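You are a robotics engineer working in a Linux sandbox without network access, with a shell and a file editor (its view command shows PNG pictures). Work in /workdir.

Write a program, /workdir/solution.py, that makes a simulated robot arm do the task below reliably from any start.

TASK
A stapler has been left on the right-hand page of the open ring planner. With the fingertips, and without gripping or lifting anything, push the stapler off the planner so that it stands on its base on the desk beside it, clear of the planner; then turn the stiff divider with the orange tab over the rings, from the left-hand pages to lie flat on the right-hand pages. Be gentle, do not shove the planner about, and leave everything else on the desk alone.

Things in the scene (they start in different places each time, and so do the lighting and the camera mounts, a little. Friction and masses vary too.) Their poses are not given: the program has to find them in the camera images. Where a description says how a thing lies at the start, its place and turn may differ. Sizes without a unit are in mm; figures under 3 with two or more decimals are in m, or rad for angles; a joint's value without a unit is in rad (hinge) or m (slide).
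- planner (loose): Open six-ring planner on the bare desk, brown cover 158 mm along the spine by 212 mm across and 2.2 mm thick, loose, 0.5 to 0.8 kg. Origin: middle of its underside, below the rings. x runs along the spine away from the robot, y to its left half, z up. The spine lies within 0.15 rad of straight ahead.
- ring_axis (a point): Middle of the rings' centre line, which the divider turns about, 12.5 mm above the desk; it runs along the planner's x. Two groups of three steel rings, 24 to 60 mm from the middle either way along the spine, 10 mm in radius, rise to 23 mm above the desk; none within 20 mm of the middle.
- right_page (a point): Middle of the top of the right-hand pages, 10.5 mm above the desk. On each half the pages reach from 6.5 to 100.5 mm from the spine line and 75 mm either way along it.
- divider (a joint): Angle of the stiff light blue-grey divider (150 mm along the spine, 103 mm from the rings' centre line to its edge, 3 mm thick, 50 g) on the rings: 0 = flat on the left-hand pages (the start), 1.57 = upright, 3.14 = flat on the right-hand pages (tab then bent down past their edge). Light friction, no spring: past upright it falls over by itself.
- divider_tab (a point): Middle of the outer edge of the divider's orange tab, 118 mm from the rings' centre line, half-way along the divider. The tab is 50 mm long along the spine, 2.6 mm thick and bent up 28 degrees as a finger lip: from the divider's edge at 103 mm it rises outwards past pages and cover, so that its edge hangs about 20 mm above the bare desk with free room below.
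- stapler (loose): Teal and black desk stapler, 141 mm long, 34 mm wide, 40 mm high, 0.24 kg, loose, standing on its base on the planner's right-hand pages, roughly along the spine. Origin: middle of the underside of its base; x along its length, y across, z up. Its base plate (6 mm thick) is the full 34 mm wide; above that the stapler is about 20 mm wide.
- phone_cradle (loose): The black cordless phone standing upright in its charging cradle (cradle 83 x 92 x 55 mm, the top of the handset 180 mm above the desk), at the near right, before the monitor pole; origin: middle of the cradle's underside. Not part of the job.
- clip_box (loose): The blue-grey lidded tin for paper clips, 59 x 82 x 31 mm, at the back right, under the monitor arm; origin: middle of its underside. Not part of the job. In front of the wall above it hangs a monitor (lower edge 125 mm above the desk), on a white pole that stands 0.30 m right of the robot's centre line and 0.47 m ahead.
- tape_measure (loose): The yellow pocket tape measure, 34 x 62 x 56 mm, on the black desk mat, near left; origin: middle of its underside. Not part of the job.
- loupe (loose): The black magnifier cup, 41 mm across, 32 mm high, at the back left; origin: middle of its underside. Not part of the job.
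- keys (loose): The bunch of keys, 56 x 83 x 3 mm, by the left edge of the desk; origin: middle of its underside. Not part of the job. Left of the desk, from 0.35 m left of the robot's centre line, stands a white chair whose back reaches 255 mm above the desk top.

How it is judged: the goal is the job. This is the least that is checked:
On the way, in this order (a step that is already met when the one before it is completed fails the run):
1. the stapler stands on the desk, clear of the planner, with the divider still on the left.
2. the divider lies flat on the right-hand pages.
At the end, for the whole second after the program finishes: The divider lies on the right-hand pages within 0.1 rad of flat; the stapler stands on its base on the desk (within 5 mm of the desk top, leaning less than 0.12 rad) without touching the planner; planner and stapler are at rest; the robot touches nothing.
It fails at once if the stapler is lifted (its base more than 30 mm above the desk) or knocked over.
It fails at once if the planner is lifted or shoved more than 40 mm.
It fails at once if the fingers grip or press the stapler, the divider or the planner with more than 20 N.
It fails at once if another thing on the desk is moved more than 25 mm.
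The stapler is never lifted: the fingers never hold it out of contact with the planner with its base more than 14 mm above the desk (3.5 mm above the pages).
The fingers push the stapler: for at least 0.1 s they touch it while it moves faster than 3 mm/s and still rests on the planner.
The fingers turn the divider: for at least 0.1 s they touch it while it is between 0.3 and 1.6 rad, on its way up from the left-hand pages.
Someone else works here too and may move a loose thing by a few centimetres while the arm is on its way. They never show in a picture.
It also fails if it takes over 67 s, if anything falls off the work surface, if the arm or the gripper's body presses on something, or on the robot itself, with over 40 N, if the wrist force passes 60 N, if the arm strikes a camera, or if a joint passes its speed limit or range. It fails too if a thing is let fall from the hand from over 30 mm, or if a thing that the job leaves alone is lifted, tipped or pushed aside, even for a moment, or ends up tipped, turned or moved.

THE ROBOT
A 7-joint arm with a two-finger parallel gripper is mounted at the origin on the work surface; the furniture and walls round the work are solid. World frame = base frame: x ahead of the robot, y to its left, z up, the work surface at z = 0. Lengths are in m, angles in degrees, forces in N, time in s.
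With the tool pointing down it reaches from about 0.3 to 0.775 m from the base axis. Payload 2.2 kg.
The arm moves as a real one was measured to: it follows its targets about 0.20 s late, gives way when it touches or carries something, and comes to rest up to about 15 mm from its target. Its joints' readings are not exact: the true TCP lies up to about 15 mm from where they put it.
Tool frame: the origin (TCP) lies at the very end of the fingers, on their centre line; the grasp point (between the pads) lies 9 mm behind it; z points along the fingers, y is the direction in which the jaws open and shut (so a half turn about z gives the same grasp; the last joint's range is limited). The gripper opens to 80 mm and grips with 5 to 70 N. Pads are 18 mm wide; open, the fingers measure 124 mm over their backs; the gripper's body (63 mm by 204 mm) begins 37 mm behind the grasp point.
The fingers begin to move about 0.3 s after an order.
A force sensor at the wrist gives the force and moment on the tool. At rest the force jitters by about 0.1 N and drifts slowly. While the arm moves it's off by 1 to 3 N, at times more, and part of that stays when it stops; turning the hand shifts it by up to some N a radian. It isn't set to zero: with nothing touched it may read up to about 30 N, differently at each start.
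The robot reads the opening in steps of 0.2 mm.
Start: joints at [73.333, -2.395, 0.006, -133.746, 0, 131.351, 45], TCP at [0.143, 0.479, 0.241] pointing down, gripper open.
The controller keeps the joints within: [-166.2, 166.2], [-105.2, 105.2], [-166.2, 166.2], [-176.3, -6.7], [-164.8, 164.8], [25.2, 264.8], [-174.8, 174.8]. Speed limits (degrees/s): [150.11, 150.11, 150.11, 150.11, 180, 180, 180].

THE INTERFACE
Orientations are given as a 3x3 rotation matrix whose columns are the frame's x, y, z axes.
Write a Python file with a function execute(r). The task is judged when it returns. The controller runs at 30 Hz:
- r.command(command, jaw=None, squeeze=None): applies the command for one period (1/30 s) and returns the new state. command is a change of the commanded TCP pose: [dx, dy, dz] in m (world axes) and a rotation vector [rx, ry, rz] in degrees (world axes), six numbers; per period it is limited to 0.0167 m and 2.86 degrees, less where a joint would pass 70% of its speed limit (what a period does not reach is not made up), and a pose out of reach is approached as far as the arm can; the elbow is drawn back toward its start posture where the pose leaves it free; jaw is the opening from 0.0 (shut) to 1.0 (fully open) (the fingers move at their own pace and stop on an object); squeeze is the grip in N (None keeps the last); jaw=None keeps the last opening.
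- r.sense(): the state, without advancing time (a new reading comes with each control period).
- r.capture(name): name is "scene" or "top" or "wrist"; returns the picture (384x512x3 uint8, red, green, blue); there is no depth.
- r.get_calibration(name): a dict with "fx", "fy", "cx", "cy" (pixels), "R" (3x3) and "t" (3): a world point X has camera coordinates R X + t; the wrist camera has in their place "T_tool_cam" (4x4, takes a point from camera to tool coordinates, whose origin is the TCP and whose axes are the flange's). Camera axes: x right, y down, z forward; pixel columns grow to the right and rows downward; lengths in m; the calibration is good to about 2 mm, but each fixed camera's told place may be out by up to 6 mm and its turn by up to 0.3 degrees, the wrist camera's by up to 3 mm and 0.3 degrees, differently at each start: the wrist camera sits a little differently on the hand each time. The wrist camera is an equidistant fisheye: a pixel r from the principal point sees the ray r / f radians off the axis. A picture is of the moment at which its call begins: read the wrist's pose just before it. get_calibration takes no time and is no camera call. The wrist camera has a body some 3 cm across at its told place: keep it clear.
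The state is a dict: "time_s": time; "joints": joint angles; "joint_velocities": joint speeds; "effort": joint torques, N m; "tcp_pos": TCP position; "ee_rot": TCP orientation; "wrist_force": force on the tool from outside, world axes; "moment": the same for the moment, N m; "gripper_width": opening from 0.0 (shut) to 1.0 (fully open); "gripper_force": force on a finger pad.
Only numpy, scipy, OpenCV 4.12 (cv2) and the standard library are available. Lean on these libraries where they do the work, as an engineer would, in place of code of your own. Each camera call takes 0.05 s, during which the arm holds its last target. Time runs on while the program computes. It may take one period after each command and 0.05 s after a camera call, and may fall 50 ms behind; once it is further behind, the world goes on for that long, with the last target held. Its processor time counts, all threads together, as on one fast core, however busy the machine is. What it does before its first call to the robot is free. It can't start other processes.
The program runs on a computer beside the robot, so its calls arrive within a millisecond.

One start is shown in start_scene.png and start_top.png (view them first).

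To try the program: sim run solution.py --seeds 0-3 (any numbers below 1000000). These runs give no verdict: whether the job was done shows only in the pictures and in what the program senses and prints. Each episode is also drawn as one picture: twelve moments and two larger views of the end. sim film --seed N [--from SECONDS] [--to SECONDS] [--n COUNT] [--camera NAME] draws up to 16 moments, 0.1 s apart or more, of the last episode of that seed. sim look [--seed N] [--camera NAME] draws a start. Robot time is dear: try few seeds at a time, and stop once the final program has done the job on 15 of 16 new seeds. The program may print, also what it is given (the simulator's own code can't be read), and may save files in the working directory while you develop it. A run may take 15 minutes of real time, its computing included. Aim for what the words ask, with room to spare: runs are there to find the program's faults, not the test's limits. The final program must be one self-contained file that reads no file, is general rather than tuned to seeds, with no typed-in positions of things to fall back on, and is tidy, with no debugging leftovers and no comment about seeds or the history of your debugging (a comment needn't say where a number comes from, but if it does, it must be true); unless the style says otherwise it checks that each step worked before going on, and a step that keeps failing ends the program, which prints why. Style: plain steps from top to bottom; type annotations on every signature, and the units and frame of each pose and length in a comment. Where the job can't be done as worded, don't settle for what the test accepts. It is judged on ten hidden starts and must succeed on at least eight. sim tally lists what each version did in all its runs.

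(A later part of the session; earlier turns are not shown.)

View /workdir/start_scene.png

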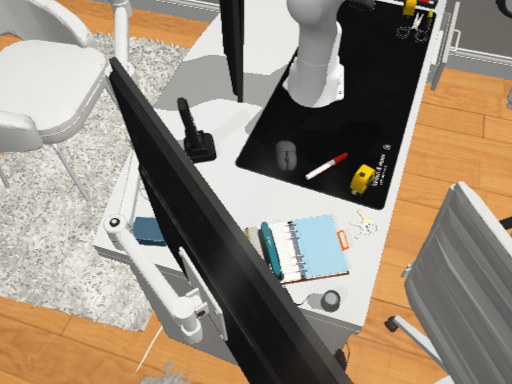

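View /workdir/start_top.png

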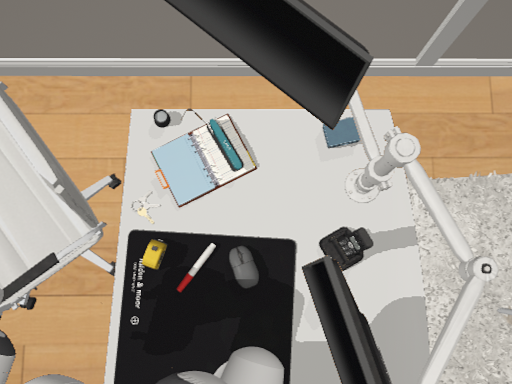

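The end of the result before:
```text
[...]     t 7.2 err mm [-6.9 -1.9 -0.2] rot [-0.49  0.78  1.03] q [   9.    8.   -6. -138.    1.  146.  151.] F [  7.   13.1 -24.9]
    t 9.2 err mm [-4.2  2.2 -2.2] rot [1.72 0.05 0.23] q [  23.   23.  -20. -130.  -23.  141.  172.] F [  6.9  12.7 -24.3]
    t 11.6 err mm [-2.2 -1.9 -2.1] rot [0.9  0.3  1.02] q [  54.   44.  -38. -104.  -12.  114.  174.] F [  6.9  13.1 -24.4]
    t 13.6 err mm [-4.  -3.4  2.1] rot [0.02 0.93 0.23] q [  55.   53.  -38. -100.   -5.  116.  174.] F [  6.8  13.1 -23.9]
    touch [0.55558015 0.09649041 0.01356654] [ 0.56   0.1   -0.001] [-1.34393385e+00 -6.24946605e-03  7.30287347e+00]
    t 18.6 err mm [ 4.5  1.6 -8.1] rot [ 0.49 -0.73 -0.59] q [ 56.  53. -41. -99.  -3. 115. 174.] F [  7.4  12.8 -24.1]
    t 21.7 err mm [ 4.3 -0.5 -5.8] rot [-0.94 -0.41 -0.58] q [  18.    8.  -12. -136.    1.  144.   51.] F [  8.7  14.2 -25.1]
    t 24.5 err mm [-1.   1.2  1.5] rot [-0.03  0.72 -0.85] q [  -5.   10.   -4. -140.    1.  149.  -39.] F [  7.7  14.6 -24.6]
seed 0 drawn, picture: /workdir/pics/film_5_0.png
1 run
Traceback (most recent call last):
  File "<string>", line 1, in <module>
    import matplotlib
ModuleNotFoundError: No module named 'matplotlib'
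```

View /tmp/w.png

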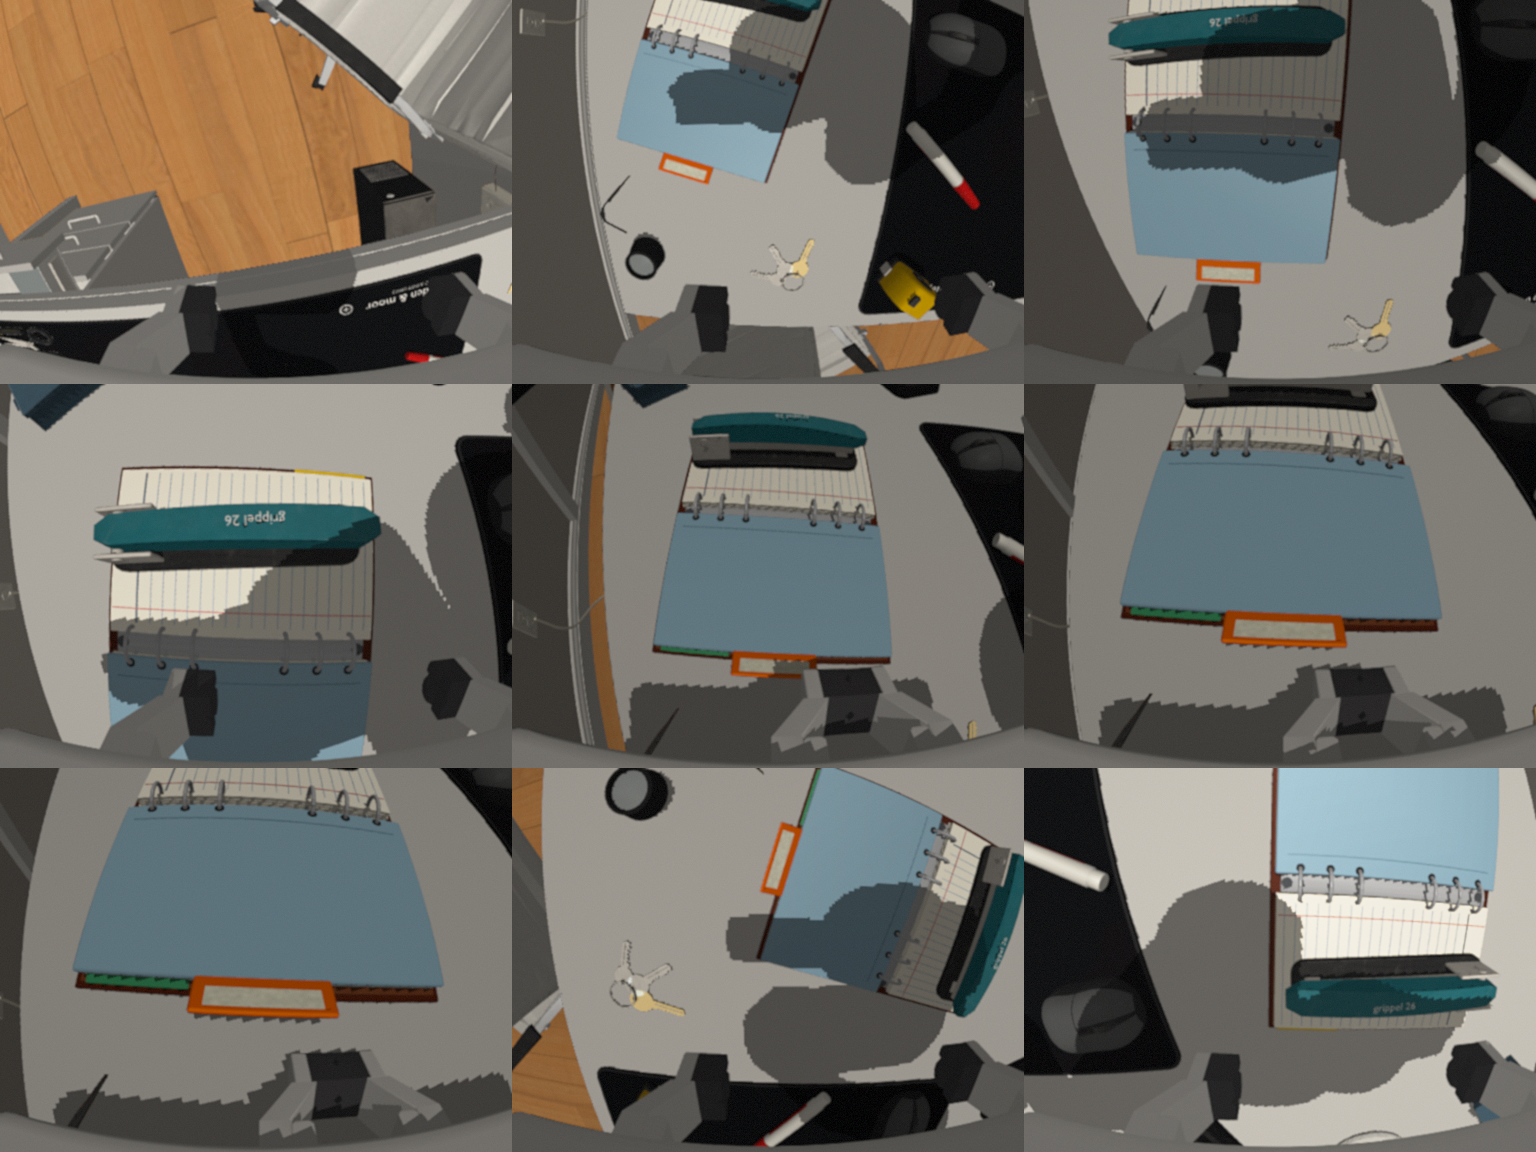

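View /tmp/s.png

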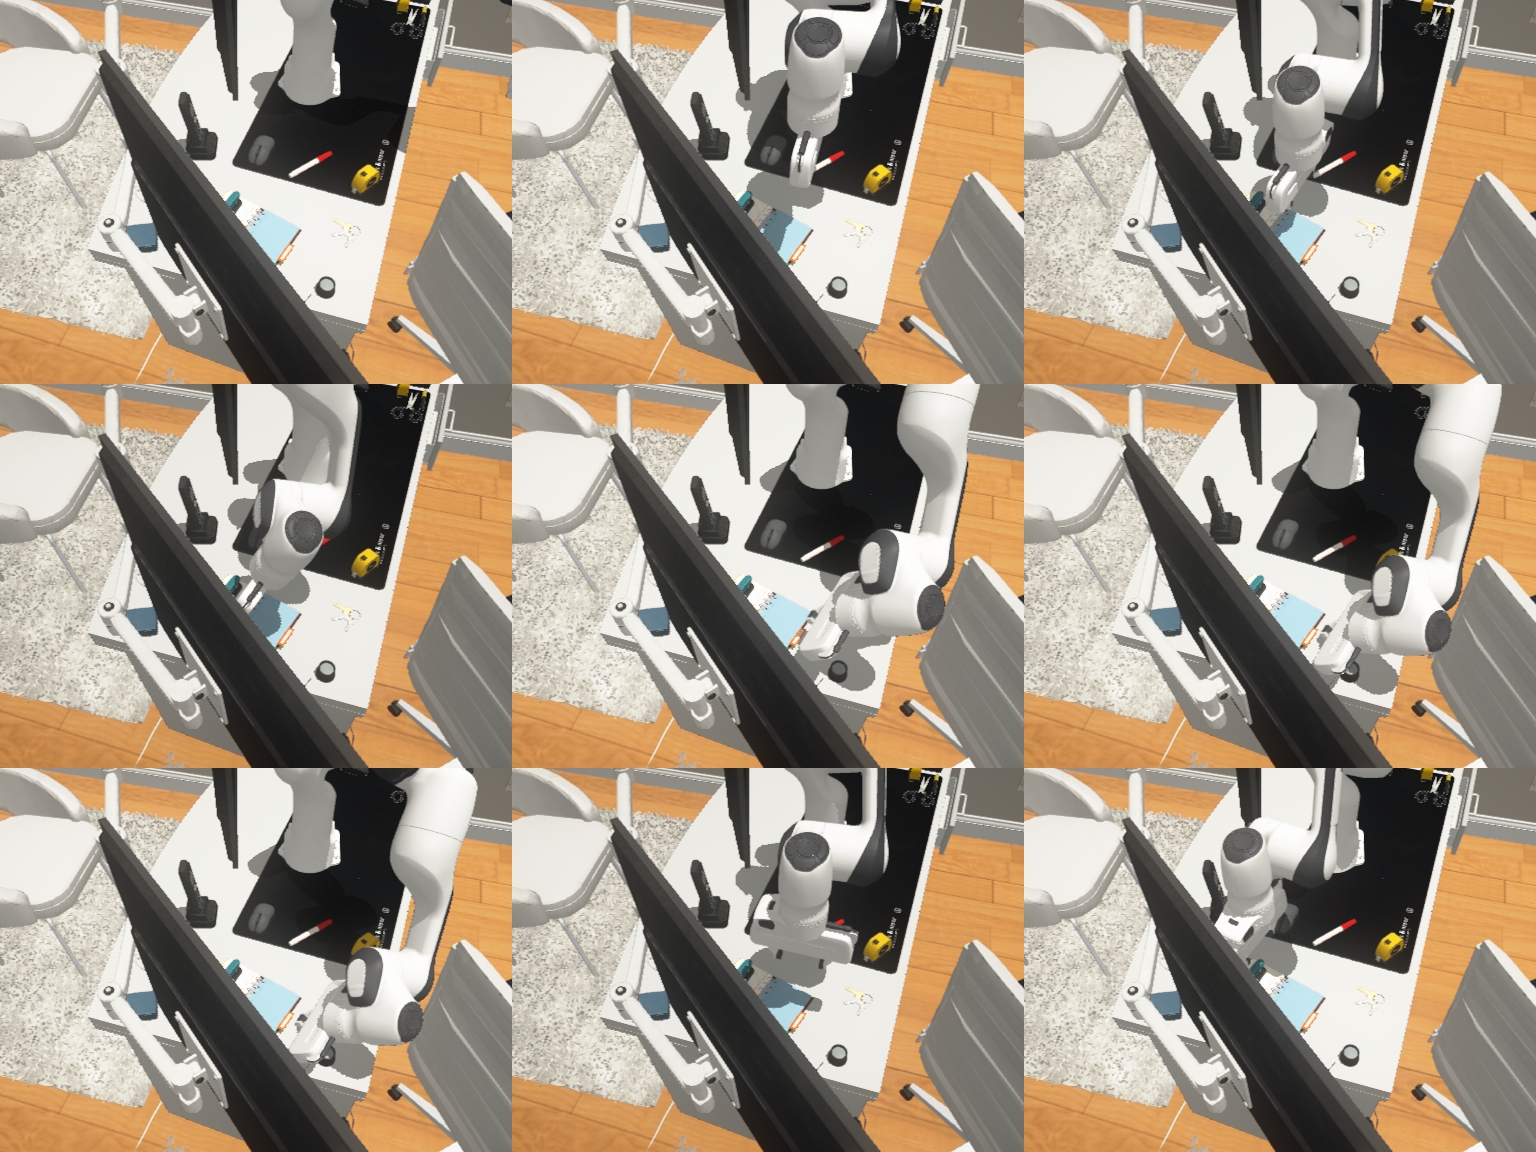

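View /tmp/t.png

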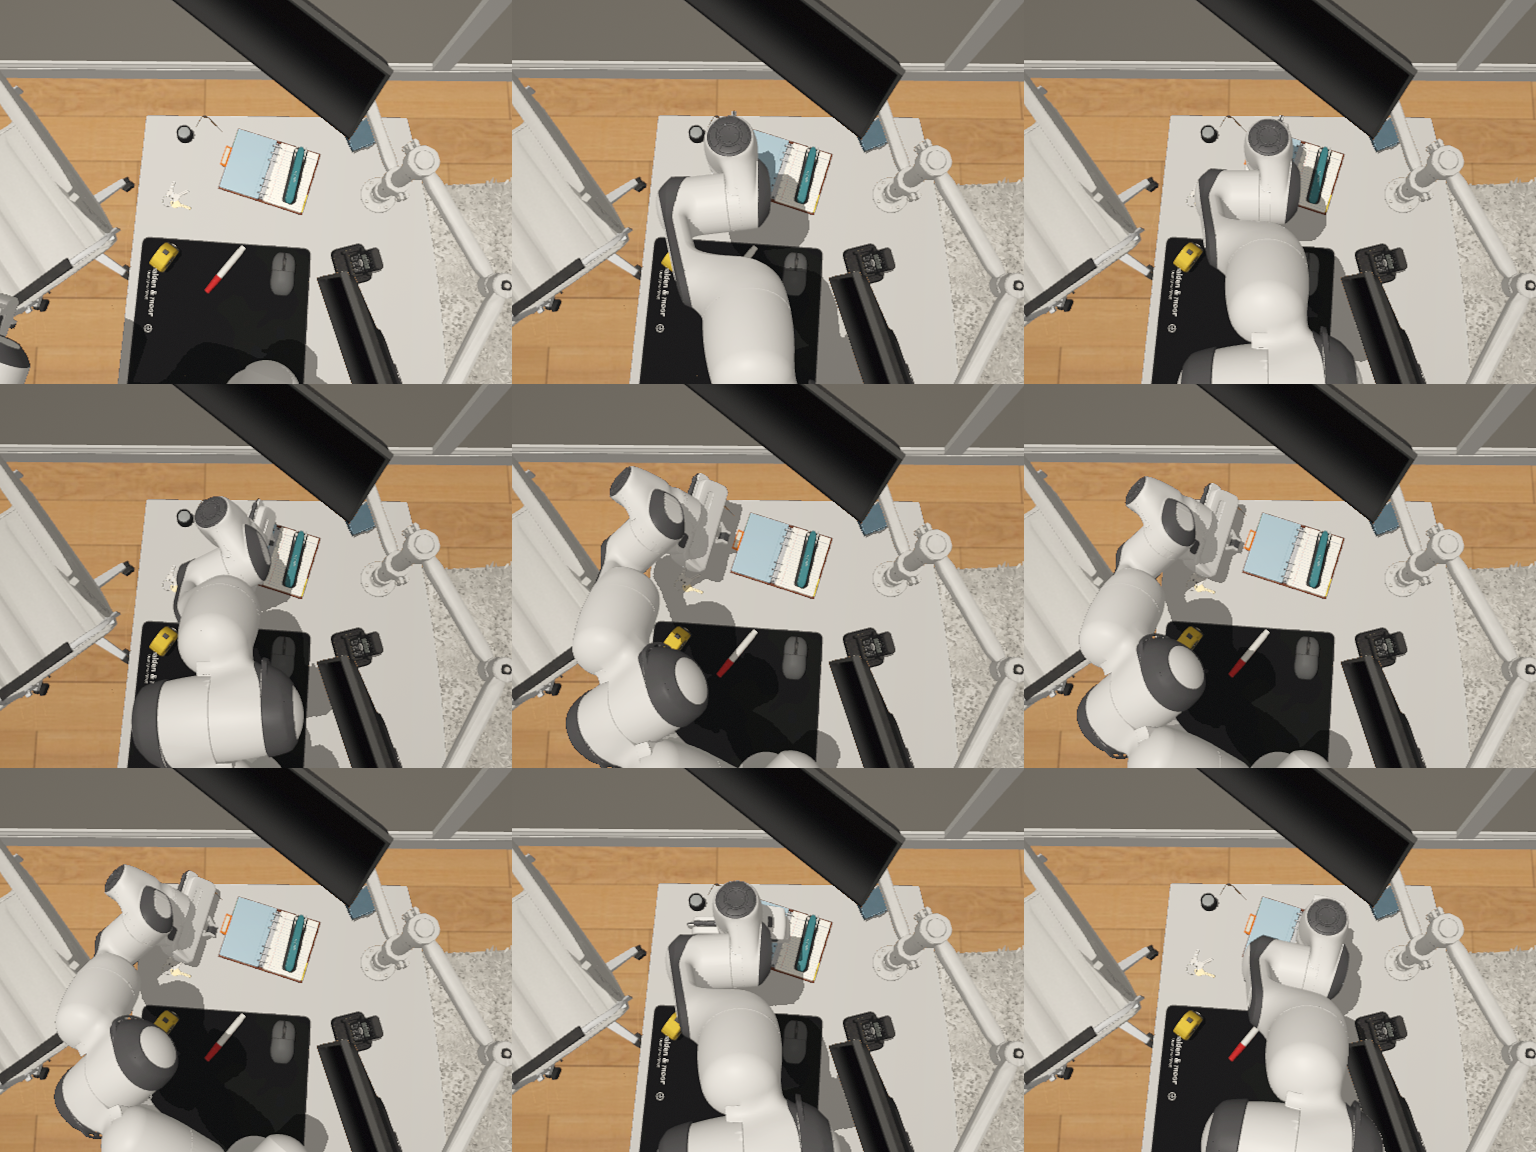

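```bash
cd /workdir; python3 -c "
import pickle,cv2,numpy as np
np.set_printoptions(suppress=True,linewidth=200,precision=2)
log,sh=pickle.load(open('data/p1.pkl','rb'))
for s,p,R in log[130:560:4]:
    print('%.2f'%s['time_s'],p*1e3,(s['tcp_pos']-p)*1e3,s['wrist_force'],s['joint_velocities'].round(1))
w=[cv2.resize(sh[3]['wrist'][60:220,70:410],None,fx=4,fy=4,interpolation=cv2.INTER_CUBIC),cv2.resize(sh[4]['wrist'][10:130,100:440],None,fx=4,fy=4,interpolation=cv2.INTER_CUBIC),cv2.resize(sh[6]['wrist'][190:384,130:470],None,fx=4,fy=4,interpolation=cv2.INTER_CUBIC)]
cv2.imwrite('/tmp/w.png',(255*(np.vstack(w)/255.)**0.6).astype(np.uint8)[...,::-1])
"
```

View /tmp/w.png

```text
4.52 [479.91  60.1  220.04] [-12.84   1.42   1.19] [  7.66  12.62 -25.28] [-5.3  7.3  0.   5.6  1.4  0.9 10.8]
4.65 [480.  60. 220.] [-9.1  -2.47 -0.49] [  7.8   12.6  -25.29] [-2.7  4.  -0.   3.2  0.8  0.1  4.4]
4.78 [480.  60. 220.] [-7.49 -3.88 -1.2 ] [  7.31  12.51 -25.23] [-2.2  1.3  2.   1.1  0.5 -0.   1.6]
4.92 [480.  60. 220.] [-7.1  -3.56 -1.2 ] [  7.57  12.96 -24.8 ] [-2.6  0.   3.1  0.1  0.3  0.   0.9]
5.05 [480.  60. 220.] [-7.06 -3.09 -1.08] [  7.14  12.77 -24.99] [-2.9  0.   3.1  0.   0.2  0.   0.2]
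5.18 [480.  60. 220.] [-7.06 -3.   -1.04] [  7.36  12.79 -25.16] [-3.   0.   2.9  0.   0.2 -0.  -0. ]
5.47 [480.39  59.21 218.43] [-7.42 -2.41  0.59] [  7.24  12.78 -24.95] [-0.9  0.   0.9  0.   0.1 -0.1 -0. ]
5.60 [481.97  56.05 212.1 ] [-8.81  0.43  6.53] [  6.93  12.78 -24.62] [-2.4  1.4  1.5  0.   0.7  1.9  2.3]
5.73 [484.46  51.08 202.16] [-9.91  3.45 13.62] [  8.05  12.51 -23.44] [-4.   5.5  0.9  0.   1.2  6.1  5.2]
5.87 [487.52  44.95 189.91] [-10.46   5.31  18.79] [  7.71  12.18 -24.24] [-5.1 10.2  0.1 -0.   1.9 10.3  7.5]
6.00 [490.83  38.34 176.67] [-10.72   6.05  21.1 ] [  8.39  13.64 -24.01] [-5.9 13.5  0.  -0.   2.5 13.1  9.2]
6.13 [494.06  31.88 163.76] [-10.98   6.01  20.79] [  6.6   12.45 -24.76] [-5.9 14.9 -0.   0.   3.  14.3  9.9]
6.27 [496.88  26.25 152.5 ] [-11.33   5.14  18.27] [  6.23  12.12 -25.03] [-5.5 14.6  0.   0.   3.2 14.   9.6]
6.40 [498.95  22.1  144.2 ] [-11.61   3.28  13.8 ] [  6.93  12.63 -25.64] [-4.8 12.8  0.   0.3  2.9 11.7  8.2]
6.53 [499.95  20.09 140.18] [-10.92   0.36   7.71] [  6.35  11.8  -25.01] [-3.9 10.1  0.5  1.7  2.   7.8  6. ]
6.67 [500.  20. 140.] [-9.27 -2.47  1.56] [  7.82  12.62 -25.32] [-3.2  5.7  1.8  2.   0.5  3.2  3.2]
6.80 [500.  20. 140.] [-8.07 -3.04 -0.65] [  6.86  12.83 -25.07] [-2.3  1.4  2.5  1.3  0.   0.3  1.6]
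6.93 [500.  20. 140.] [-7.32 -2.48 -0.44] [  7.07  13.12 -24.62] [-2.1  0.   2.4  0.6 -0.  -0.   0.9]
7.07 [500.  20. 140.] [-6.94 -2.05 -0.18] [  6.88  12.87 -24.89] [-2.1 -0.   2.2  0.2  0.   0.   0.4]
7.20 [500.  20. 140.] [-6.89 -1.94 -0.17] [  6.95  13.12 -25.01] [-2.1  0.   2.1 -0.1 -0.  -0.   0.2]
7.48 [500.2   19.02 138.82] [-7.11 -1.01  0.95] [  7.17  12.97 -25.07] [-0.7  0.   0.6  0.   0.  -0.   0.2]
7.62 [500.99  15.06 134.08] [-7.94  2.96  5.5 ] [  7.11  13.02 -24.82] [-0.   0.9 -0.   0.2 -0.1  0.   3.5]
7.75 [502.23   8.85 126.62] [-9.1   7.8  10.88] [  6.7   13.04 -24.49] [ -0.    4.8   0.    2.1 -21.2  -0.   17.9]
7.88 [503.76   1.19 117.43] [-9.99 11.22 14.65] [  7.14  13.53 -23.61] [  0.2   9.7  -1.6   4.3 -34.4  -0.   27.6]
8.02 [505.42  -7.08 107.5 ] [-10.34  11.87  16.01] [  6.82  12.17 -24.69] [  6.3  13.9  -8.4   7.  -38.4  -2.7  30.8]
8.15 [507.03 -15.15  97.82] [-11.06  11.62  15.39] [  6.11  12.09 -24.71] [ 11.   16.3 -11.5  10.  -36.5  -8.   30.6]
8.28 [508.44 -22.19  89.38] [-11.3   11.05  13.5 ] [  7.64  13.03 -24.87] [ 16.4  17.3 -15.7  11.2 -28.5  -9.5  25.5]
8.42 [509.47 -27.37  83.15] [-10.84   9.22  10.1 ] [  6.7   12.7  -24.14] [ 25.2  17.2 -24.3  10.5 -14.8  -7.3  15.2]
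8.55 [509.98 -29.89  80.14] [-9.72  6.15  4.89] [  7.28  12.52 -24.98] [ 27.5  15.4 -25.8   8.5  -3.5  -4.1   6.6]
8.68 [510. -30.  80.] [-7.87  4.   -0.64] [  7.17  12.39 -25.27] [ 16.1   9.8 -13.6   5.7  -0.1  -1.8   3.1]
8.82 [510. -30.  80.] [-6.06  4.19 -3.01] [  7.09  13.31 -25.18] [ 4.5  3.3 -3.6  2.9 -0.  -1.   0.9]
8.95 [510. -30.  80.] [-4.94  3.65 -2.9 ] [  6.47  12.72 -24.51] [ 0.2  0.  -0.9  0.8 -0.2 -0.6 -0. ]
9.08 [510. -30.  80.] [-4.35  2.59 -2.33] [  6.5   12.4  -24.25] [ 0.   0.1 -0.6  0.3 -0.1 -0.1 -0. ]
9.22 [510. -30.  80.] [-4.24  2.22 -2.21] [  6.87  12.45 -24.35] [ 0.   0.  -0.   0.   0.  -0.1  0. ]
9.50 [510.64 -28.47  80.25] [-4.88  0.68 -2.46] [  6.77  12.66 -24.5 ] [ 0. -0. -0.  0.  0. -0. -0.]
9.63 [513.25 -22.19  81.3 ] [-7.45 -5.53 -3.03] [  7.23  12.33 -24.37] [ 6.5  0.6 -5.1  1.3 -0.  -3.1  0.2]
9.77 [517.5  -11.99  83.  ] [-10.5  -13.86  -2.8 ] [  6.66  12.4  -24.28] [ 20.3   3.7 -14.    5.4   0.   -8.5   3.1]
9.90 [522.96   1.11  85.19] [-13.14 -20.22  -2.25] [  6.24  12.64 -24.61] [ 32.6   8.2 -20.3  10.2   7.6 -14.3   3.2]
10.03 [529.21  16.11  87.69] [-15.54 -22.69  -2.22] [  7.33  14.14 -25.55] [ 38.4  13.4 -22.6  15.5  13.9 -19.5   1.9]
10.17 [535.83  32.    90.33] [-17.22 -22.96  -2.38] [  6.57  13.85 -24.81] [ 37.3  17.5 -21.1  20.2  15.1 -23.4   1.5]
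10.30 [542.4   47.76  92.96] [-17.97 -22.27  -2.46] [  7.37  12.32 -23.65] [ 32.2  20.3 -17.4  23.8  14.2 -25.8   1.2]
10.43 [548.49  62.38  95.4 ] [-17.71 -20.79  -2.33] [  7.72  13.21 -24.22] [ 25.5  21.5 -13.1  26.1  12.1 -26.7   0.9]
10.57 [553.69  74.86  97.48] [-16.42 -18.21  -2.05] [  7.35  12.36 -23.99] [ 18.7  21.2  -9.2  26.4   9.6 -25.7   0.6]
10.70 [557.57  84.17  99.03] [-14.16 -14.28  -1.78] [  8.36  12.66 -22.95] [ 12.7  19.2  -6.   24.5   7.  -22.6   0.4]
10.83 [559.71  89.31  99.88] [-10.94  -8.89  -1.62] [  6.96  12.81 -24.4 ] [  7.7  15.8  -3.6  20.2   4.6 -17.2   0.1]
10.97 [560.  90. 100.] [-7.02 -2.74 -1.7 ] [  7.73  13.64 -24.44] [ 3.5 10.6 -1.9 12.7  2.3 -9.3 -0. ]
11.10 [560.  90. 100.] [-4.31 -0.41 -2.47] [  7.22  12.62 -24.56] [ 0.2  4.9 -0.8  5.1  0.6 -2.8  0. ]
11.23 [560.  90. 100.] [-2.97 -1.11 -2.81] [  7.01  13.28 -24.44] [-0.   1.5 -1.   1.4  0.1 -0.7 -0. ]
11.37 [560.  90. 100.] [-2.46 -1.82 -2.49] [  6.63  12.83 -24.35] [-0.   0.  -0.4  0.3  0.  -0.4  0. ]
11.50 [560.  90. 100.] [-2.25 -1.9  -2.17] [  6.85  13.08 -24.68] [-0.   0.  -0.   0.2 -0.  -0.2 -0. ]
11.78 [560.    90.09  99.42] [-2.2  -1.94 -1.51] [  7.23  13.02 -24.37] [-0. -0. -0. -0. -0. -0.  0.]
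11.92 [560.    90.74  95.19] [-2.29 -2.55  2.56] [  7.4   12.93 -24.13] [-0.   0.4 -0.   0.   1.  -0.   0. ]
12.05 [560.    91.89  87.74] [-2.86 -3.56  8.35] [  7.05  13.05 -24.47] [-0.   2.9  0.   0.8  3.2  0.   0. ]
12.18 [560.    93.36  78.16] [-3.98 -4.77 13.49] [  7.5   12.98 -23.85] [ 0.5  6.5  0.   2.   5.3  0.  -0. ]
12.32 [560.   95.   67.5] [-5.53 -5.58 16.92] [  7.44  13.34 -24.09] [ 1.   9.6 -0.   3.3  6.8  0.7  0. ]
12.45 [560.    96.64  56.84] [-6.37 -5.65 18.03] [  6.31  13.2  -23.35] [ 1.2 11.5  0.   3.7  7.4  3.9 -0. ]
12.58 [560.    98.11  47.26] [-6.61 -5.58 16.96] [  7.41  13.53 -24.26] [ 1.  12.   0.   4.1  7.3  4.3  0. ]
12.72 [560.    99.26  39.81] [-6.53 -5.5  14.19] [  6.86  12.72 -24.49] [ 0.6 11.1 -0.   4.3  6.4  3.6  0. ]
12.85 [560.    99.91  35.58] [-6.2  -5.23  9.89] [  6.79  12.96 -24.05] [ 0.4  8.9 -0.   4.1  4.8  2.4 -0. ]
12.98 [560. 100.  35.] [-5.71 -4.69  4.58] [  7.3   12.53 -23.99] [ 0.1  5.6  0.   3.1  2.5  0.9 -0. ]
13.12 [560. 100.  35.] [-5.13 -4.33  2.05] [  7.21  13.22 -24.05] [-0.   1.9  0.   1.6  0.5  0.   0. ]
13.25 [560. 100.  35.] [-4.56 -3.85  1.83] [  7.18  12.96 -23.92] [-0.  -0.1 -0.   0.5  0.1  0.   0. ]
13.38 [560. 100.  35.] [-4.15 -3.45  2.06] [  7.15  12.91 -24.15] [ 0.   0.  -0.   0.3 -0.  -0.  -0. ]
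13.52 [560. 100.  35.] [-4.05 -3.35  2.11] [  6.89  13.11 -23.86] [-0.  0. -0.  0.  0. -0.  0.]
13.80 [560.  100.   34.2] [-4.05 -3.36  2.92] [  6.72  12.84 -23.96] [-0. -0. -0.  0.  0.  0.  0.]
13.93 [560.  100.   32.6] [-4.11 -3.31  4.42] [  6.78  13.1  -23.76] [ 0.   0.2  0.  -0.   0.6 -0.   0. ]
14.07 [560. 100.  31.] [-4.39 -3.38  5.39] [  6.89  13.36 -23.7 ] [-0.   0.9 -0.  -0.   0.8  0.4  0. ]
14.20 [560.  100.   29.4] [-4.57 -3.52  5.68] [  7.1   13.17 -23.92] [-0.   1.6 -0.   0.3  0.9  0.8 -0. ]
14.33 [560.  100.   27.8] [-4.64 -3.66  5.66] [  7.08  13.04 -23.87] [-0.   1.7 -0.   0.5  0.9  0.8  0. ]
14.47 [560.  100.   26.2] [-4.64 -3.75  5.62] [  7.37  12.78 -23.8 ] [-0.   1.8 -0.   0.7  0.9  0.8 -0. ]
14.60 [560.  100.   24.6] [-4.61 -3.79  5.65] [  7.19  13.11 -23.99] [0.  1.7 0.  0.6 0.9 0.7 0. ]
14.73 [560. 100.  23.] [-4.57 -3.81  5.74] [  7.2   12.9  -24.09] [-0.   1.7  0.   0.6  1.   0.7 -0. ]
14.87 [560.  100.   21.4] [-4.53 -3.83  5.84] [  7.05  12.9  -24.42] [-0.   1.7 -0.   0.6  1.   0.7 -0. ]
15.00 [560.  100.   19.8] [-4.5  -3.86  5.93] [  7.05  12.89 -24.29] [-0.   1.7 -0.   0.7  1.   0.7 -0. ]
15.13 [560.  100.   18.2] [-4.47 -3.89  6.01] [  6.64  13.15 -23.82] [ 0.   1.7  0.   0.6  0.9  0.7 -0. ]
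15.27 [560.  100.   16.6] [-4.44 -3.92  6.09] [  7.21  12.85 -23.92] [ 0.   1.7 -0.1  0.7  1.   0.7 -0.1]
15.40 [560. 100.  15.] [-4.44 -3.91  6.15] [  7.16  12.76 -23.95] [-0.   1.7  0.   0.6  1.   0.7  0. ]
15.53 [560.  100.   13.4] [-4.46 -3.86  6.19] [  6.95  12.68 -24.26] [ 0.   1.7  0.1  0.6  0.9  0.7 -0. ]
15.67 [560.  100.   11.8] [-4.49 -3.79  6.23] [  7.81  12.96 -24.36] [0.  1.6 0.1 0.7 0.9 0.7 0. ]
15.80 [560.  100.   10.2] [-4.51 -3.74  6.28] [  7.45  13.34 -24.25] [-0.   1.6  0.1  0.6  0.9  0.6 -0. ]
15.93 [560.  100.    8.6] [-4.54 -3.69  6.32] [  7.4   13.45 -24.19] [ 0.   1.7  0.   0.7  1.   0.6 -0. ]
16.07 [560. 100.   7.] [-4.39 -3.62  7.18] [  6.56  13.05 -21.79] [-0.   0.1 -0.   0.  -0.   0.   0. ]
16.20 [560.  100.    5.4] [-4.43 -3.6   8.72] [  6.59  12.97 -21.35] [0.  0.1 0.  0.  0.2 0.  0. ]
16.33 [560.  100.    3.8] [-4.44 -3.58 10.16] [  6.22  12.94 -19.93] [ 0.   0.2 -0.   0.2  0.1 -0.   0. ]
16.47 [560.  100.    2.2] [-4.43 -3.55 11.61] [  5.9   12.84 -18.99] [ 0.   0.2  0.   0.1  0.1 -0.   0. ]
16.60 [560.  100.    0.6] [-4.42 -3.53 13.09] [  5.9   12.75 -17.61] [-0.   0.2  0.   0.1  0.1  0.   0. ]
16.73 [560. 100.  -1.] [-4.42 -3.51 14.57] [  5.69  12.98 -16.59] [ 0.   0.1 -0.   0.1  0.1  0.1 -0. ]
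17.02 [560.   100.     1.96] [-4.41 -3.5  11.53] [  5.54  12.8  -16.09] [ 0.   0.1 -0.   0.   0.   0.1 -0. ]
17.15 [560.  100.    9.7] [-4.34 -3.5   3.85] [  4.62  12.65 -16.7 ] [-0.  -0.  -0.1  0.   0.   0.  -0. ]
17.28 [560.   100.    20.47] [-4.12 -3.61 -6.67] [  3.86  13.5  -19.24] [ 0.5  0.  -0.6 -0.   0.  -0.1 -0. ]
17.42 [560.   100.    32.55] [ -3.15  -3.56 -17.45] [  6.81  12.86 -25.21] [ 1.4 -0.3 -2.5  1.1 -0.   0.   0. ]
17.55 [560.   100.    44.19] [ -0.1   -3.04 -24.02] [  7.06  13.52 -25.68] [ 2.9 -4.1 -4.8  0.1  0.  -0.2  0. ]
17.68 [560.   100.    53.66] [  3.16  -1.58 -23.88] [  6.25  13.66 -24.25] [ 3.3 -7.3 -4.9  0.   0.  -5.4 -0.3]
17.82 [560.   100.    59.22] [  5.21   0.41 -18.43] [  7.33  12.75 -23.93] [ 2.6 -7.4 -3.8  0.   0.  -6.  -1.8]
17.95 [560. 100.  60.] [  6.26   2.03 -10.83] [  7.29  14.02 -23.04] [ 1.3 -5.2 -1.8 -0.9  0.  -3.1 -1.2]
18.08 [560. 100.  60.] [ 6.08  2.54 -7.53] [  7.67  13.33 -23.86] [ 0.1 -1.7  0.  -1.2 -0.  -0.2 -0.2]
18.22 [560. 100.  60.] [ 5.36  2.05 -7.62] [  7.1   12.57 -24.19] [ 0.2  0.   0.  -1.   0.   0.  -0. ]
18.35 [560. 100.  60.] [ 4.69  1.6  -8.  ] [  7.39  12.7  -24.27] [ 0.1  0.  -0.  -0.4  0.   0.   0. ]
18.48 [560. 100.  60.] [ 4.5   1.57 -8.1 ] [  7.28  12.61 -24.25] [ 0.1  0.  -0.  -0.  -0.   0.1 -0.1]
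18.62 [559.87  99.9   60.21] [ 4.61  1.73 -8.31] [  7.25  12.69 -23.96] [-0. -0. -0.  0. -0. -0. -0.]
18.75 [558.91  99.09  61.82] [ 5.46  2.53 -9.96] [  7.38  12.69 -24.07] [ 0.2 -0.2  0.  -0.6 -0.  -0.  -3.6]
18.88 [557.08  97.57  64.86] [  6.05   3.73 -12.46] [  7.83  13.16 -24.19] [  1.4  -3.8  -0.3  -5.1  -2.8   3.5 -11.2]
19.02 [554.51  95.42  69.15] [  8.47   5.02 -14.63] [  7.46  12.49 -24.89] [  2.5  -9.8  -0.6 -13.5  -7.9  15.5 -18.8]
19.15 [551.29  92.74  74.52] [ 11.72   5.87 -16.34] [  7.13  12.43 -24.2 ] [  2.4 -15.9  -0.3 -20.6 -12.   23.2 -26. ]
19.28 [547.54  89.62  80.77] [ 14.87   5.83 -17.21] [  6.54  13.33 -25.06] [  1.  -21.7  -0.1 -26.  -17.2  28.1 -31.5]
19.42 [543.37  86.14  87.72] [ 17.59   4.28 -16.79] [  7.76  13.16 -24.83] [ -0.1 -26.8  -0.  -30.3 -21.5  30.7 -36.1]
19.55 [538.88  82.4   95.2 ] [ 18.3    3.82 -16.73] [  7.77  12.93 -25.11] [ -6.4 -31.1   5.4 -31.2 -23.2  31.3 -40.8]
19.68 [534.19  78.49 103.02] [ 18.     3.95 -18.1 ] [  7.34  13.9  -25.32] [-14.3 -33.2   9.8 -29.9 -21.3  30.7 -48.3]
```

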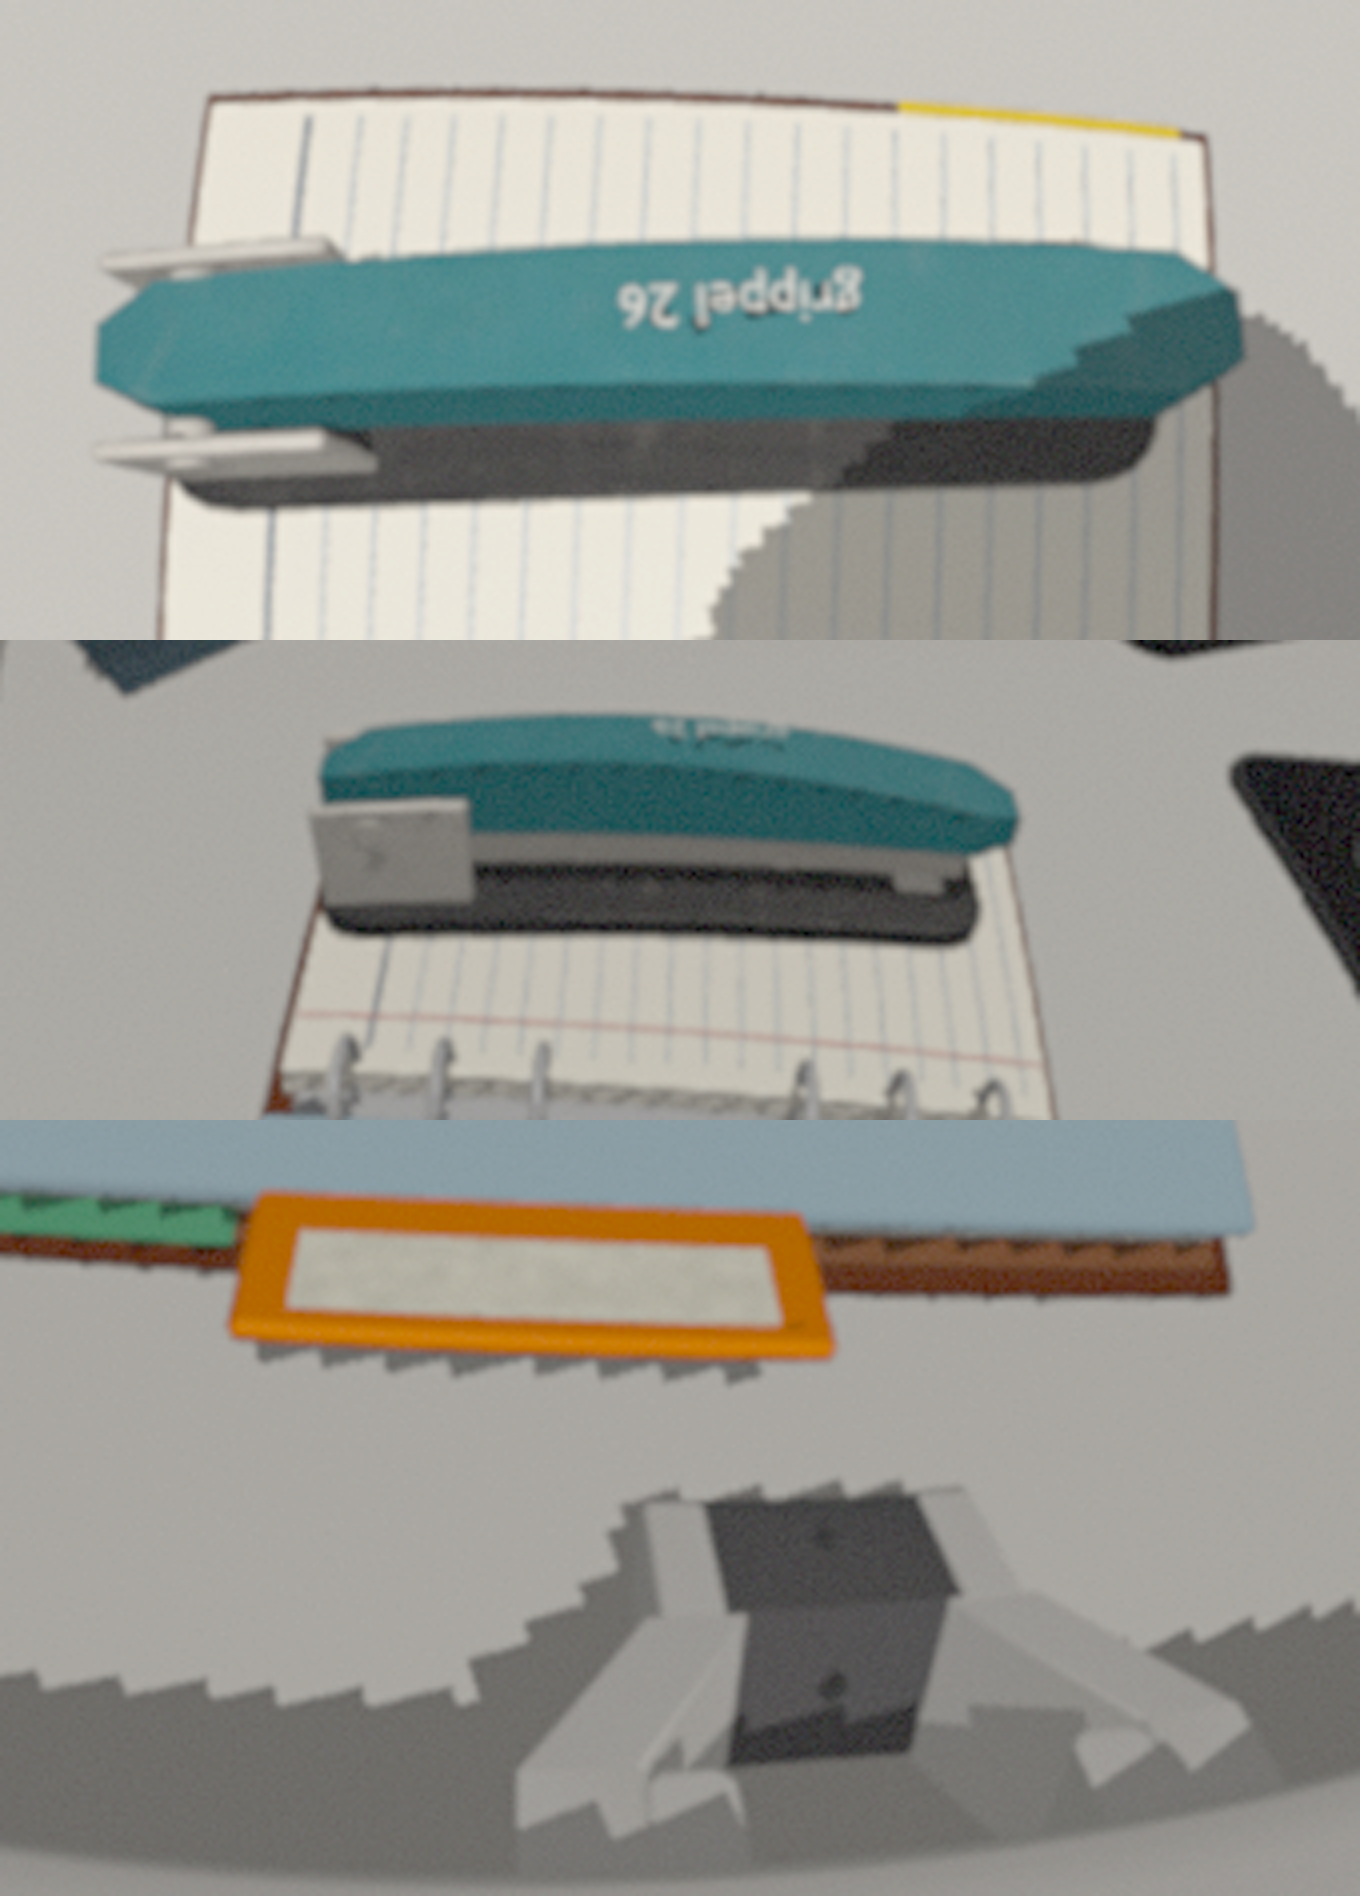

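```bash
cd /workdir; python3 -c "
import pickle,cv2,numpy as np
log,sh=pickle.load(open('data/p1.pkl','rb'))
d=sh[0]
def grid(im,x0,y0,w,h,k):
    o=cv2.resize(im[y0:y0+h,x0:x0+w],None,fx=k,fy=k,interpolation=cv2.INTER_CUBIC)
    for x in range((x0//20+1)*20,x0+w,20):
        cv2.putText(o,str(x),((x-x0)*k,12),0,0.4,(255,0,0))
        for y in range((y0//20+1)*20,y0+h,20):
            cv2.drawMarker(o,((x-x0)*k+k//2,(y-y0)*k+k//2),(255,0,0),0,5); cv2.putText(o,str(y),(0,(y-y0)*k),0,0.4,(255,0,0))
    return o
cv2.imwrite('/tmp/w.png',np.hstack([grid(d['top'],0,70,170,250,4),grid(d['scene'],342,134,170,250,4)])[...,::-1])
"
```

View /tmp/w.png

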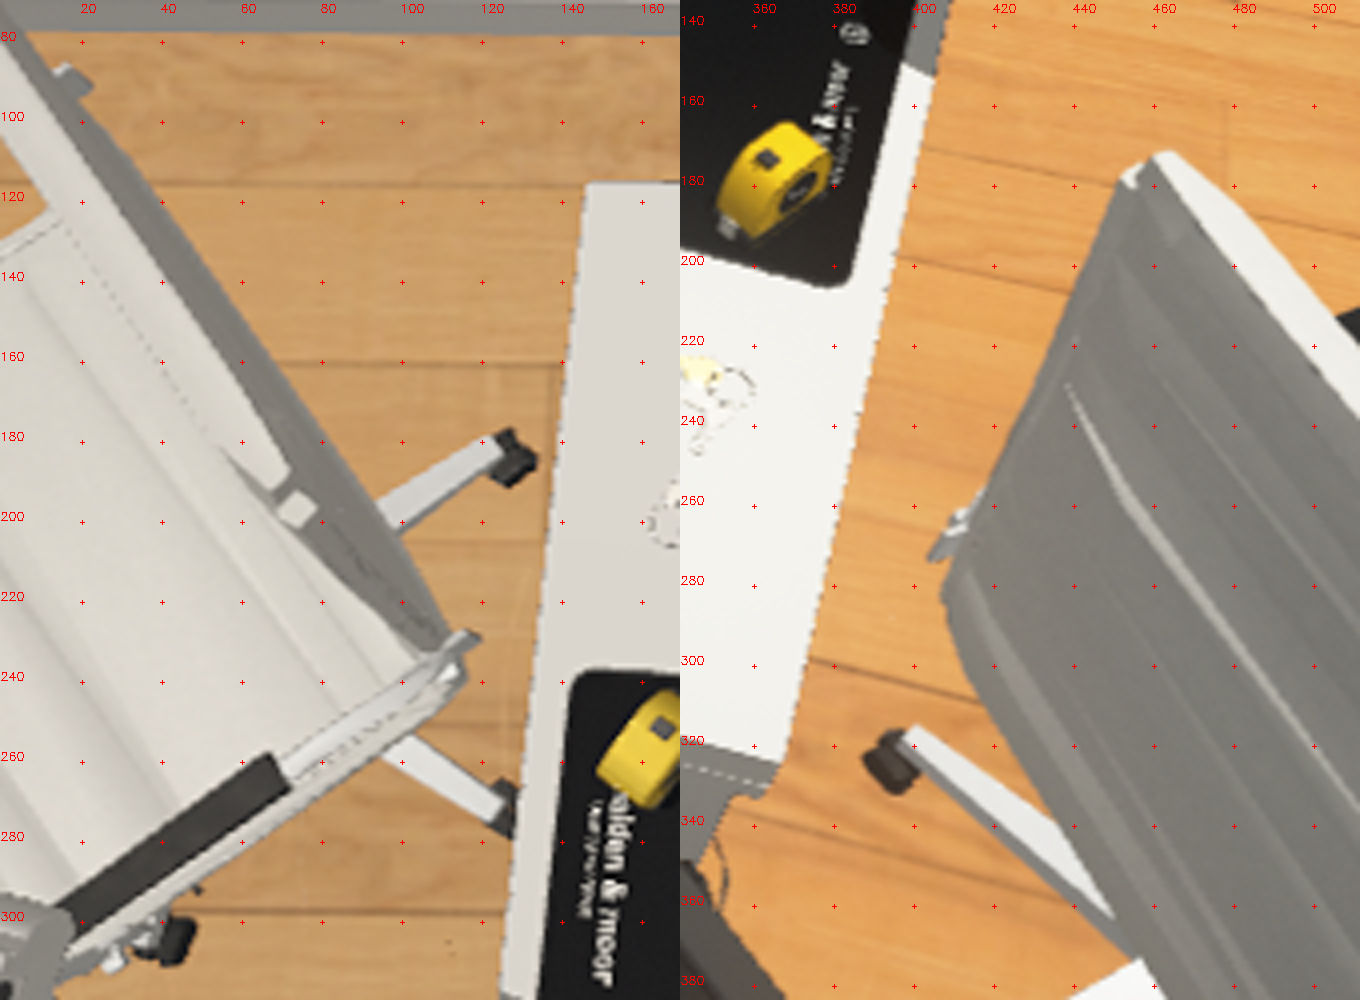

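```bash
cd /workdir; cat > dev/kin.py <<'E'
import numpy as np
from scipy.spatial.transform import Rotation as Rot
A=[0,0,0,0.0825,-0.0825,0,0.088];D=[0.333,0,0.316,0,0.384,0,0];AL=np.array([0,-1,1,1,-1,1,1])*np.pi/2
Q0=np.radians([73.333,-2.395,0.006,-133.746,0,131.351,45])
def fk(q,L=0.107+0.1124):
    T=np.eye(4);Ts=[]
    for a,d,al,t in zip(A,D,AL,q):
        c,s,ca,sa=np.cos(t),np.sin(t),np.cos(al),np.sin(al)
        T=T@np.array([[c,-s,0,a],[s*ca,c*ca,-sa,-d*sa],[s*sa,c*sa,ca,d*ca],[0,0,0,1]]);Ts.append(T)
    E=np.eye(4);E[:3,:3]=Rot.from_euler('z',-45,degrees=True).as_matrix();E[2,3]=L
    return T@E,Ts
def jac(q):
    T,Ts=fk(q);return np.array([np.r_[np.cross(t[:3,2],T[:3,3]-t[:3,3]),t[:3,2]] for t in Ts]).T
def ori(yaw,lean=0):
    return Rot.from_euler('z',yaw,degrees=True)*Rot.from_euler('y',-lean,degrees=True)*Rot.from_euler('x',180,degrees=True)
def ik(p,R,q=None,n=300):
    q=np.radians([10,10,-5,-130,0,140,np.clip(45-((R.as_euler('zyx',degrees=True)[0])*-1),-170,170)]) if q is None else q.copy()
    for i in range(n):
        T,_=fk(q);J=jac(q);e=np.r_[p-T[:3,3],(R*Rot.from_matrix(T[:3,:3]).inv()).as_rotvec()]
        Ji=np.linalg.pinv(J);q=q+0.3*Ji@e+0.1*(np.eye(7)-Ji@J)@(Q0-q)
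    return q
if __name__=='__main__':
    import pickle
    np.set_printoptions(suppress=True,precision=3,linewidth=160)
    log,sh=pickle.load(open('data/p1.pkl','rb'));d=sh[0]
    for s in [x['state'] for x in sh]: print(fk(np.radians(s['joints']))[0][:3,3]-s['tcp_pos'],s['joints'].round(),np.degrees(ik(s['tcp_pos'],Rot.from_matrix(s['ee_rot']),np.radians(s['joints']))).round())
    def P(c): return np.array([[c['fx'],0,c['cx']],[0,c['fy'],c['cy']],[0,0,1]])@np.c_[c['R'],c['t']]
    import cv2
    for a,b in [((70,188),(460,172)),((74,197),(453,177)),((118,229),(404,273)),((110,232),(407,282)),((128,184),(394,323)),((146,115),(366,324)),((349,136),(160,232)),((393,73),(112,60))]:
        X=cv2.triangulatePoints(P(d['c_top']),P(d['c_scene']),np.array(a,float),np.array(b,float))[:,0];X/=X[3]
        u=P(d['c_top'])@X;print(X[:3],u[:2]/u[2]-a)
    for yaw,lean,p in [(90,25,(.5,.18,.01)),(115,25,(.45,.19,.01)),(90,20,(.5,.18,.01)),(55,25,(.6,.03,.01)),(90,20,(.5,-.15,.02)),(45,20,(.42,-.15,.02)),(130,20,(.58,-.15,.02))]:
        q=ik(np.array(p),ori(yaw,-lean),np.radians([10,10,-5,-130,0,140,-45]));T,Ts=fk(q)
        print(yaw,lean,p,np.degrees(q).round(),'elbow',Ts[3][:3,3],'wrist',Ts[4][:3,3],'j6axis',Ts[5][:3,2],'j7',Ts[6][:3,3])
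    s=sh[1]['state'];print(fk(np.radians(s['joints']))[1][5][:3,2])
E
python3 dev/kin.py
```

```text
[-0. -0. -0.] [  73.   -2.    0. -134.    0.  131.   45.] [  73.   -2.    0. -134.   -0.  131.   45.]
[-0. -0. -0.] [  16.   -4.   -9. -139.   -2.  134.  142.] [  36.   -4.  -29. -139.   -4.  134.  144.]
[-0. -0. -0.] [   9.    8.   -6. -138.    1.  146.  151.] [  52.   13.  -49. -138.   16.  144.  140.]
[-0. -0. -0.] [  23.   23.  -20. -130.  -23.  141.  172.] [  64.   41.  -58. -130.   21.  141.  141.]
[-0. -0. -0.] [  54.   44.  -38. -104.  -12.  114.  174.] [  66.   53.  -53. -104.    4.  115.  164.]
[-0. -0. -0.] [  55.   53.  -38. -100.   -5.  116.  174.] [  63.   60.  -49. -100.    7.  116.  166.]
[-0. -0. -0.] [ 55.  57. -38. -99.  -3. 118. 174.] [ 62.  63. -47. -99.   8. 117. 167.]
[ 0. -0. -0.] [  18.    8.  -12. -136.    1.  144.   51.] [  39.    9.  -32. -136.    7.  144.   47.]
[-0. -0. -0.] [  -5.   10.   -4. -140.    1.  149.  -39.] [  18.   11.  -27. -140.    9.  148.  -45.]
[0.442 0.359 0.263] [-0.035 -0.002]
[0.43  0.359 0.232] [0.618 0.031]
[ 0.411  0.375 -0.2  ] [-0.257  0.002]
[ 0.408  0.403 -0.248] [ 1.612 -0.019]
[ 0.543  0.365 -0.237] [-1.536  0.014]
[0.668 0.267 0.015] [-0.276  0.015]
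[ 0.603 -0.214  0.054] [-2.9    1.015]
[ 0.583 -0.209  0.496] [-4.684  2.158]
90 25 (0.5, 0.18, 0.01) [  42.   36.  -16. -120.  -20.  141.   -0.] elbow [0.202 0.148 0.542] wrist [0.437 0.217 0.235] j6axis [ 0.702 -0.645  0.301] j7 [0.5   0.273 0.209]
115 25 (0.45, 0.19, 0.01) [  48.   30.  -20. -133.  -38.  155.   -4.] elbow [0.173 0.148 0.567] wrist [0.372 0.199 0.233] j6axis [ 0.88  -0.349  0.321] j7 [0.411 0.274 0.209]
90 20 (0.5, 0.18, 0.01) [  38.   34.  -14. -122.  -18.  145.   -4.] elbow [0.205 0.136 0.548] wrist [0.434 0.201 0.236] j6axis [ 0.659 -0.707  0.257] j7 [0.5   0.255 0.216]
55 25 (0.6, 0.03, 0.01) [ 23.  47. -17. -98.  -6. 126.   4.] elbow [0.272 0.09  0.491] wrist [0.571 0.09  0.237] j6axis [ 0.269 -0.921  0.28 ] j7 [0.653 0.106 0.209]
90 20 (0.5, -0.15, 0.02) [   9.   31.  -23. -132.  -28.  163.  -28.] elbow [0.23  0.005 0.565] wrist [ 0.416 -0.099  0.235] j6axis [ 0.29  -0.899  0.327] j7 [ 0.5   -0.075  0.226]
45 20 (0.42, -0.15, 0.02) [  15.   27.  -28. -139.   -9.  151.   -3.] elbow [0.212 0.017 0.581] wrist [ 0.388 -0.089  0.246] j6axis [-0.027 -0.966  0.256] j7 [ 0.473 -0.097  0.226]
130 20 (0.58, -0.15, 0.02) [  -6.   36.  -11. -122.  -41.  172.  -58.] elbow [ 0.248 -0.041  0.541] wrist [ 0.454 -0.133  0.219] j6axis [ 0.409 -0.85   0.333] j7 [ 0.532 -0.093  0.226]
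[ 0.143 -0.99   0.01 ]
```

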